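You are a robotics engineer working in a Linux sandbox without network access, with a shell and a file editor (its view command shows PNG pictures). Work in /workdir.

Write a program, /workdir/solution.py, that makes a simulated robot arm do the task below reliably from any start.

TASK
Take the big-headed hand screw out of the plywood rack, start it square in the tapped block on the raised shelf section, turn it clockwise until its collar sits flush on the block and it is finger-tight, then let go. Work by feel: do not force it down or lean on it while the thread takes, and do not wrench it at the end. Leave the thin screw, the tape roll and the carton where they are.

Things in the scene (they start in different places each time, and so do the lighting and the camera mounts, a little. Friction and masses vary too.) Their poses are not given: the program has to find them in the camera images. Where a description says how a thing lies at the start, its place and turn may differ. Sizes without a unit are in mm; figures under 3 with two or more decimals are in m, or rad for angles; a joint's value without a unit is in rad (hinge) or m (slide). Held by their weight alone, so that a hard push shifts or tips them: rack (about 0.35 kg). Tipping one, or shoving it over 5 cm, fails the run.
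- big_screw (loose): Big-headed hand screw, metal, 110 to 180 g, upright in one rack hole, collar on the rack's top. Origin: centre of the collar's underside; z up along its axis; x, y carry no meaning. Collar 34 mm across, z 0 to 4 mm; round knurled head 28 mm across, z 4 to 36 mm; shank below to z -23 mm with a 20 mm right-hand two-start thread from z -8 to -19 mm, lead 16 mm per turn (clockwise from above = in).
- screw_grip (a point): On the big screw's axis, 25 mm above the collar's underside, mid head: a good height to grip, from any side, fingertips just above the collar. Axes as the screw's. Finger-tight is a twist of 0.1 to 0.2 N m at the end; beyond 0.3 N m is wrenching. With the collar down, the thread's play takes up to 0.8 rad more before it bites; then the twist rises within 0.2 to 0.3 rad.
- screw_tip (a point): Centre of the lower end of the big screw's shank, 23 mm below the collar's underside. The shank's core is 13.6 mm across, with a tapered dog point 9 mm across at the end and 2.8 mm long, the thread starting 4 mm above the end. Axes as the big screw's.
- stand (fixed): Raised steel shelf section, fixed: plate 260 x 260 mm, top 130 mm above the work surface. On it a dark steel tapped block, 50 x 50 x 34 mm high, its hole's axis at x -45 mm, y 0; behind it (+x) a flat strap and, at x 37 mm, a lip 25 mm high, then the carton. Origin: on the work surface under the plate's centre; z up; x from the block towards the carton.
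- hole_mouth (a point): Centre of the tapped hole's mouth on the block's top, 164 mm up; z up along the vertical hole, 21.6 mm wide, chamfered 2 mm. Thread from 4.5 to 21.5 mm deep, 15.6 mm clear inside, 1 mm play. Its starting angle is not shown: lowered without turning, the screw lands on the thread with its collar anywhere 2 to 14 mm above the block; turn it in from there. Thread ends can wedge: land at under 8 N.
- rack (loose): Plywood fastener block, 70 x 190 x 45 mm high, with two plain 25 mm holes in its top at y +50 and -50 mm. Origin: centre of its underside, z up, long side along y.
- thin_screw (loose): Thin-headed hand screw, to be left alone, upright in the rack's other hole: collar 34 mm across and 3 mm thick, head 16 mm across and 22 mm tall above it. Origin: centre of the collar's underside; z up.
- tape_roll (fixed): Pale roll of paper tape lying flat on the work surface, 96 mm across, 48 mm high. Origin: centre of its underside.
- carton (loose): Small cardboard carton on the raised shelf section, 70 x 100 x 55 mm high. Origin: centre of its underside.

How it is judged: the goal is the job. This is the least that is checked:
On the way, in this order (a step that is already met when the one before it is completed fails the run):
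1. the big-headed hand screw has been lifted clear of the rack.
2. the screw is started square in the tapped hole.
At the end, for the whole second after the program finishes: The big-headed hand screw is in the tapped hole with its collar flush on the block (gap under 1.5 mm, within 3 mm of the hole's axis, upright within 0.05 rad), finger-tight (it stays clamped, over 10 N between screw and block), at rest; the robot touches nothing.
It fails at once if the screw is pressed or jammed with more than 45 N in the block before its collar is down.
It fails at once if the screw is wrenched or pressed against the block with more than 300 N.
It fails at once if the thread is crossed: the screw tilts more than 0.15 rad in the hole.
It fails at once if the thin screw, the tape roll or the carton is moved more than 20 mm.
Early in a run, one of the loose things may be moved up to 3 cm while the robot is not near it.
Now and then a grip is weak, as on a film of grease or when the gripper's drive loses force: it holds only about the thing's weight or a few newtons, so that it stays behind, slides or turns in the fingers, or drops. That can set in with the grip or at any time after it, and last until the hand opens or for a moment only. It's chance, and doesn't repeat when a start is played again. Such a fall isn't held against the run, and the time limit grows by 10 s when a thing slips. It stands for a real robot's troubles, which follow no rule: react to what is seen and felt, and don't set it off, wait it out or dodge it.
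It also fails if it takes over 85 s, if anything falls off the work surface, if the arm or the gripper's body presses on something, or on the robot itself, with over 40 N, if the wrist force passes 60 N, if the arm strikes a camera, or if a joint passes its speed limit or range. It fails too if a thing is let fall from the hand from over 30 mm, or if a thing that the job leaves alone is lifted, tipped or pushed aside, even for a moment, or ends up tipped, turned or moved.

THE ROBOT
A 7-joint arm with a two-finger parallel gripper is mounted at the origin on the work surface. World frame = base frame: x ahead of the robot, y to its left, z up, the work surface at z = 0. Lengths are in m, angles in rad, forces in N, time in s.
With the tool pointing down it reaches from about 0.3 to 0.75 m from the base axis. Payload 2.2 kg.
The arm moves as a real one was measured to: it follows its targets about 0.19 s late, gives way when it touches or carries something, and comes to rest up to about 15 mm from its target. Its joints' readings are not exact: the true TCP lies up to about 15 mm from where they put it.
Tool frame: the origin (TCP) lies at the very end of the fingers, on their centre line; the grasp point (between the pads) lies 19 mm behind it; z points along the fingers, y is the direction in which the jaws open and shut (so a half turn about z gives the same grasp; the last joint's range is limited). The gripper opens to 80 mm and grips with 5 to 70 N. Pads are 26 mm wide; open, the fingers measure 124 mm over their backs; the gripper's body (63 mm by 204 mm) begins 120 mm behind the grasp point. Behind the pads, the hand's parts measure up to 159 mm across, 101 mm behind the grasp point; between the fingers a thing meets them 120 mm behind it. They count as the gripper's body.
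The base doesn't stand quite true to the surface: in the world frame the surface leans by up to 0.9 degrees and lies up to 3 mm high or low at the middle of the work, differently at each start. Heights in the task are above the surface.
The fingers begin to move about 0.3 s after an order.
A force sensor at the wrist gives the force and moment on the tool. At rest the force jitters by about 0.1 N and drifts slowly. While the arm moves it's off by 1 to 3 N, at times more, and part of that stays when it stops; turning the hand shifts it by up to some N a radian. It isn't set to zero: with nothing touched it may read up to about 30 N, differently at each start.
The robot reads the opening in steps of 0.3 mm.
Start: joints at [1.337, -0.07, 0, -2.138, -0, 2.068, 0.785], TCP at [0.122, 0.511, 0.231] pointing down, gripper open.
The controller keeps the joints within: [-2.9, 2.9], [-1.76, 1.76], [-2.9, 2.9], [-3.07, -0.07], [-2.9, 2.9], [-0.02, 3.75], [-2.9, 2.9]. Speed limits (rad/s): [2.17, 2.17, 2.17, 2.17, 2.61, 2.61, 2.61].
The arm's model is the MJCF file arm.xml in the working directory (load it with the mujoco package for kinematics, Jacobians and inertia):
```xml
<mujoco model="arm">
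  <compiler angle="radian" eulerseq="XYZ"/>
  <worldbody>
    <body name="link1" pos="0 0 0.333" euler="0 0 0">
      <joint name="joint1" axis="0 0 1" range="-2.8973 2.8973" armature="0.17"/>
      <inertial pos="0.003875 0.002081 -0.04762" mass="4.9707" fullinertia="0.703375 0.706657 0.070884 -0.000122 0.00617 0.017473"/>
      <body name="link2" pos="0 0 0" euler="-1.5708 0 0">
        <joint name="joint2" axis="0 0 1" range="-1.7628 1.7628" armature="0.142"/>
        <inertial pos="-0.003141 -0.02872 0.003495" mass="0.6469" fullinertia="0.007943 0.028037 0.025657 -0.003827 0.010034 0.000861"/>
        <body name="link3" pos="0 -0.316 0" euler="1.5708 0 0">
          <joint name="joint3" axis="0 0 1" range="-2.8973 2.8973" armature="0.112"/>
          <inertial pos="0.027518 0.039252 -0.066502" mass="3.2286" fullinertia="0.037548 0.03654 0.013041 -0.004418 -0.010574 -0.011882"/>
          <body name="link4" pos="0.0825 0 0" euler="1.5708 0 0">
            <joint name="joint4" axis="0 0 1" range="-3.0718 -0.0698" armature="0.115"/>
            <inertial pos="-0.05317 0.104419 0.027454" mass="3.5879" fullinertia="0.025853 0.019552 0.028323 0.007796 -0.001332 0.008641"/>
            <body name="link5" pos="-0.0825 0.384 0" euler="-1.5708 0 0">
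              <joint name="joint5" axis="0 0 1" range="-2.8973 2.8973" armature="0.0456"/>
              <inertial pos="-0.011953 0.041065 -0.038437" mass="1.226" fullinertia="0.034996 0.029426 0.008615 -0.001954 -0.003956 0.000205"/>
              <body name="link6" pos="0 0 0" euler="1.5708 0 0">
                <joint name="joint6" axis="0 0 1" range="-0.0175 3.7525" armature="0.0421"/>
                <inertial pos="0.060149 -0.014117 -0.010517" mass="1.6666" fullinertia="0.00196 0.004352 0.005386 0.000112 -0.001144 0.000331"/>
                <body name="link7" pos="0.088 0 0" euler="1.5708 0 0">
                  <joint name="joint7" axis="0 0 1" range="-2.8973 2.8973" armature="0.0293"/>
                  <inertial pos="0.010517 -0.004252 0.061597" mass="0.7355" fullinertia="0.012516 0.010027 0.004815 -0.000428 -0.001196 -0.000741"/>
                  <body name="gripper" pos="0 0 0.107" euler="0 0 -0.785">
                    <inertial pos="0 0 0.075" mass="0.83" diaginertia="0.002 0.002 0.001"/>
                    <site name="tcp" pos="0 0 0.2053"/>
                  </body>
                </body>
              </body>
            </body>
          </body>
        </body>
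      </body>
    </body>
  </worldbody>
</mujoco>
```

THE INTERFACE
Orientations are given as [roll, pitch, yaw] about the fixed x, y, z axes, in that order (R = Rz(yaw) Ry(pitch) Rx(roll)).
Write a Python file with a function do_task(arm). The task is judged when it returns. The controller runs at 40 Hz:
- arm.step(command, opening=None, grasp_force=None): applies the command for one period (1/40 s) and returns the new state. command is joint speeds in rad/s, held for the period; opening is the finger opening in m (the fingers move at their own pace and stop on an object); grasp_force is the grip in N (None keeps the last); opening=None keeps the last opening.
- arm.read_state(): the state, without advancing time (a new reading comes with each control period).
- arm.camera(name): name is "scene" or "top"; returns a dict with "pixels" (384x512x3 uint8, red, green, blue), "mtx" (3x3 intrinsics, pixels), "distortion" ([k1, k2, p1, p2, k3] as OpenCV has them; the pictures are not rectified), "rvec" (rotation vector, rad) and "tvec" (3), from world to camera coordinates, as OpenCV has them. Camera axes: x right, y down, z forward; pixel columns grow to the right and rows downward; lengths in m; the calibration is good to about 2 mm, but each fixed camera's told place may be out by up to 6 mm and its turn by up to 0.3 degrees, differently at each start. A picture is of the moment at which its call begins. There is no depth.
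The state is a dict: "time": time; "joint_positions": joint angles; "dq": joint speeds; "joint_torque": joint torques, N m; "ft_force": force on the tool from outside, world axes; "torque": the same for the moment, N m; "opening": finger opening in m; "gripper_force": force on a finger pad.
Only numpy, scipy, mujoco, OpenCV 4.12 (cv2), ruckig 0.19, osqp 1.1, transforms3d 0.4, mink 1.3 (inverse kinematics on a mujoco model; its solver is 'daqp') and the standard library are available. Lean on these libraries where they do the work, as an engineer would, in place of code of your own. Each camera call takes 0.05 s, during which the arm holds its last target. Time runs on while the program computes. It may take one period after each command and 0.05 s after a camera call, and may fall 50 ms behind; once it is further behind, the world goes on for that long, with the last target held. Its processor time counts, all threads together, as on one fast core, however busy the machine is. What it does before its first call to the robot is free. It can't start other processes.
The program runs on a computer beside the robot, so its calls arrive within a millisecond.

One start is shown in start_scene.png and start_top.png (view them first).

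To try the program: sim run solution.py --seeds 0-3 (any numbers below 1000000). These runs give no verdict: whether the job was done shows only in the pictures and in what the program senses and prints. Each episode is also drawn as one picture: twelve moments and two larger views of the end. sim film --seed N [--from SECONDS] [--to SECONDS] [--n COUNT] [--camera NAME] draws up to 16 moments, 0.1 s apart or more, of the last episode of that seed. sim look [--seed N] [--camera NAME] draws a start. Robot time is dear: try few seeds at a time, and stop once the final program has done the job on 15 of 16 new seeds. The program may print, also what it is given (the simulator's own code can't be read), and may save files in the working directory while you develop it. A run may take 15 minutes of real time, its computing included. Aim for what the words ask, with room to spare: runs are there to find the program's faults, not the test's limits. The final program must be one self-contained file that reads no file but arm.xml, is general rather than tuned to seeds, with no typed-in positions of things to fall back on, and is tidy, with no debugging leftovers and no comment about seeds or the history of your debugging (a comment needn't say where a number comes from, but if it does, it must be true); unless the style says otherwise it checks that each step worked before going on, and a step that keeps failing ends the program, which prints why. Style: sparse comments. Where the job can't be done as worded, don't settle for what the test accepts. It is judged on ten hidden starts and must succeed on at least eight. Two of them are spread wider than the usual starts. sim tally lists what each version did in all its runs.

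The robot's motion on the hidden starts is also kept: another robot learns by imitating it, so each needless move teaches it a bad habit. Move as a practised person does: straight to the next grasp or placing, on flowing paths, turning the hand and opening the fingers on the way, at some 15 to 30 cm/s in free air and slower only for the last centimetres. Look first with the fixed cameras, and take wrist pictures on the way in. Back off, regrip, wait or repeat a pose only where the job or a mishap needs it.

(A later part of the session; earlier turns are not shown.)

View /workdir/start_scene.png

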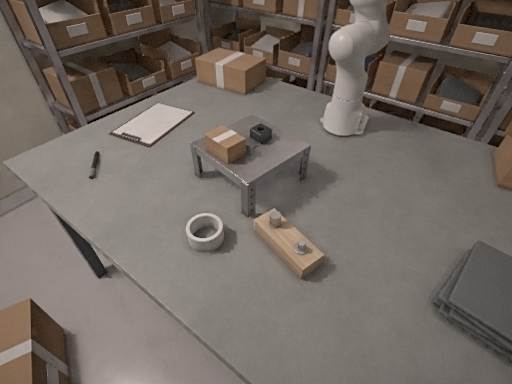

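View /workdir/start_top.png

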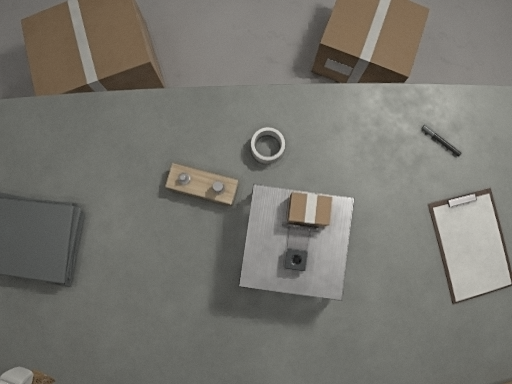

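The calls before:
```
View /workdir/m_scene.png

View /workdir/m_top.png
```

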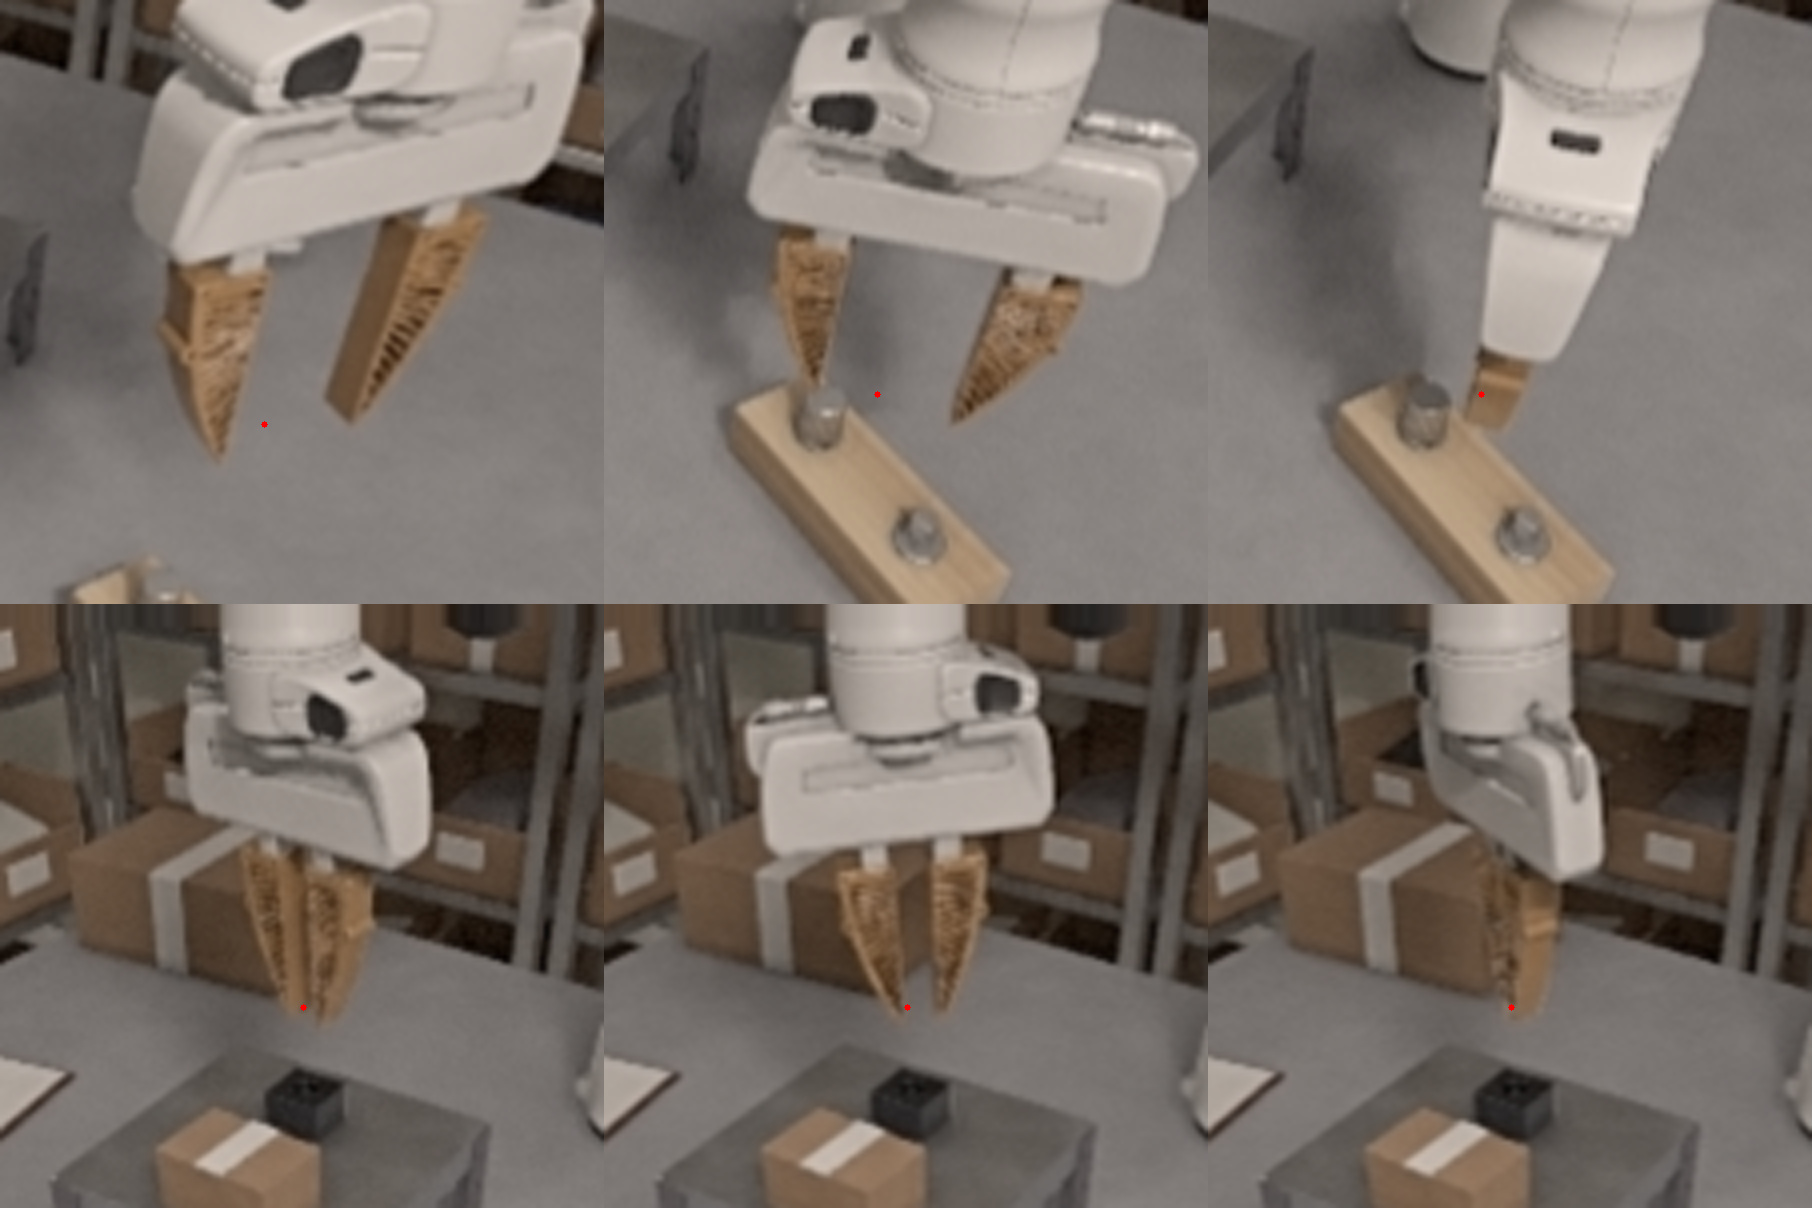

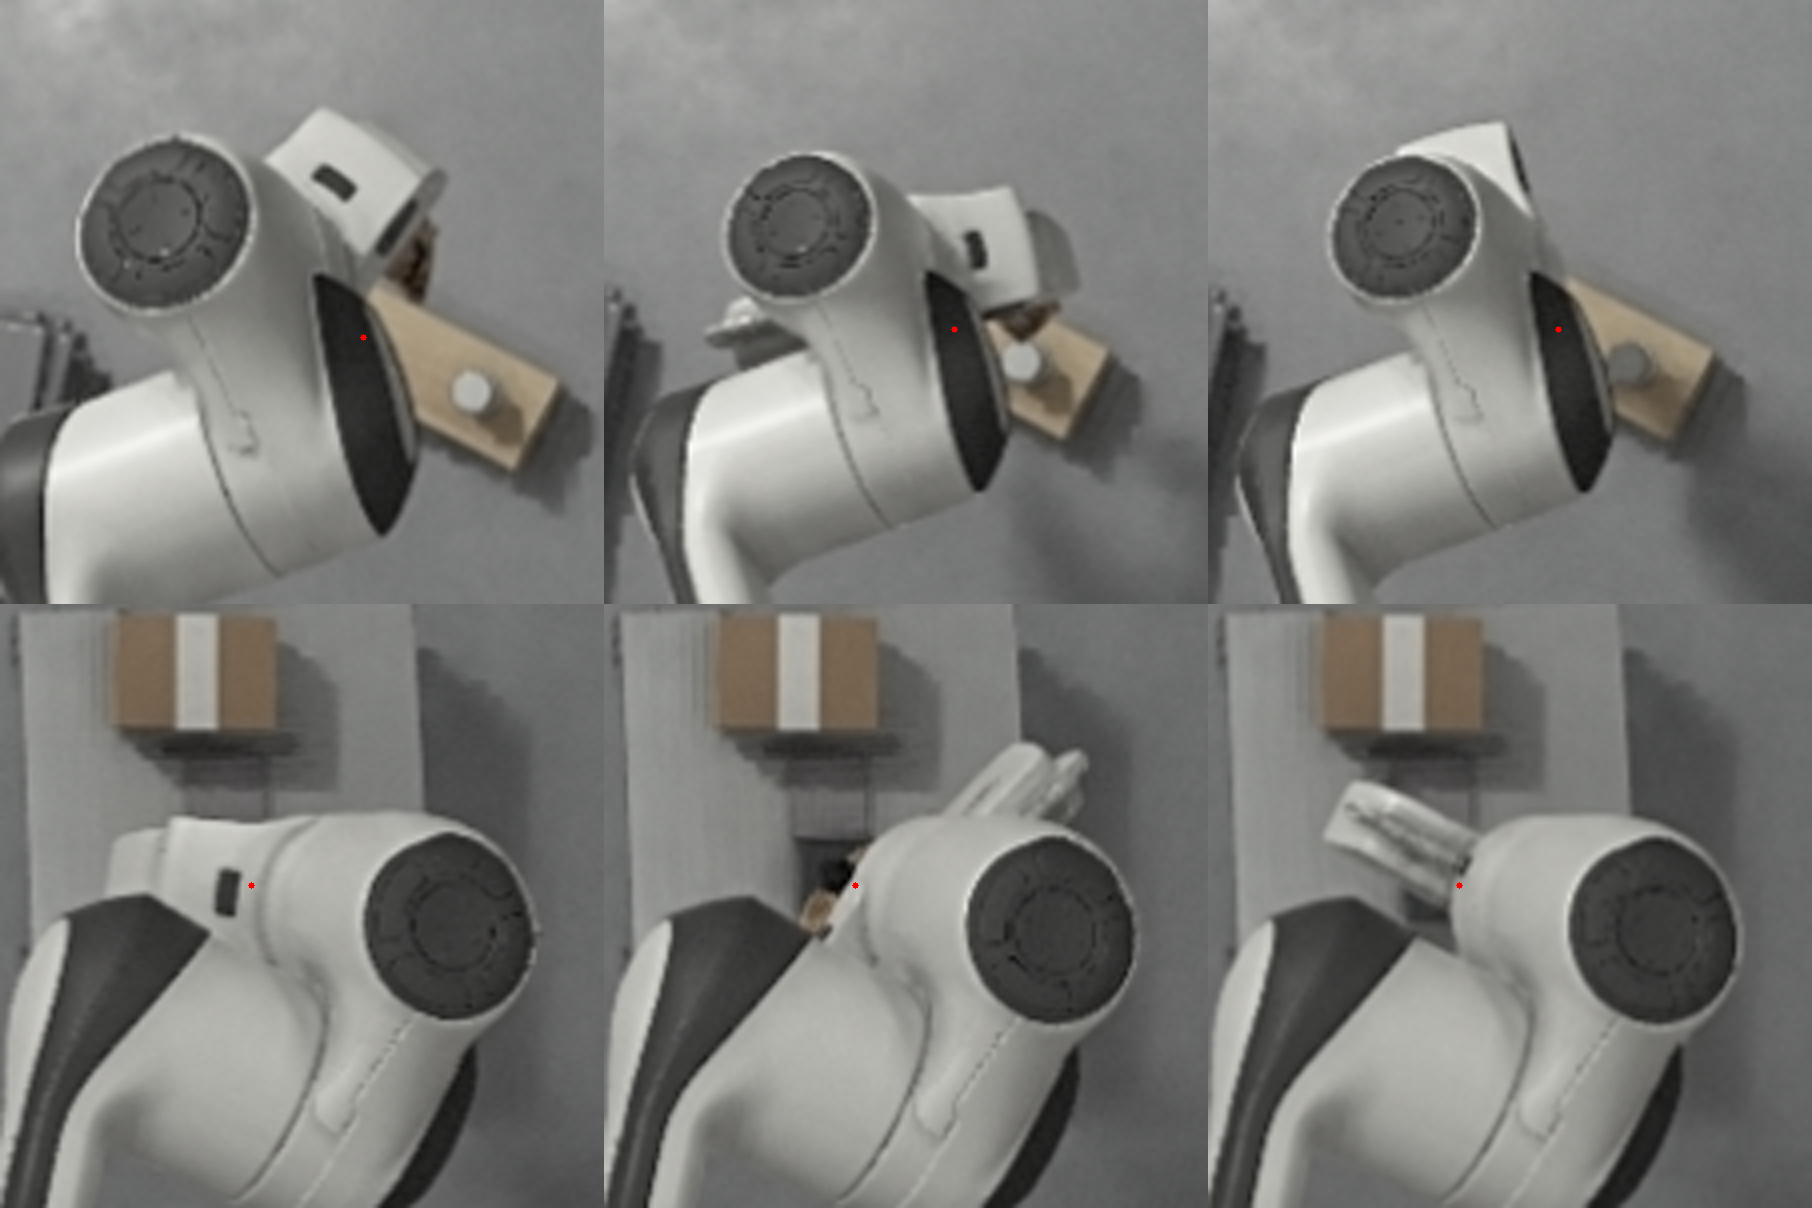

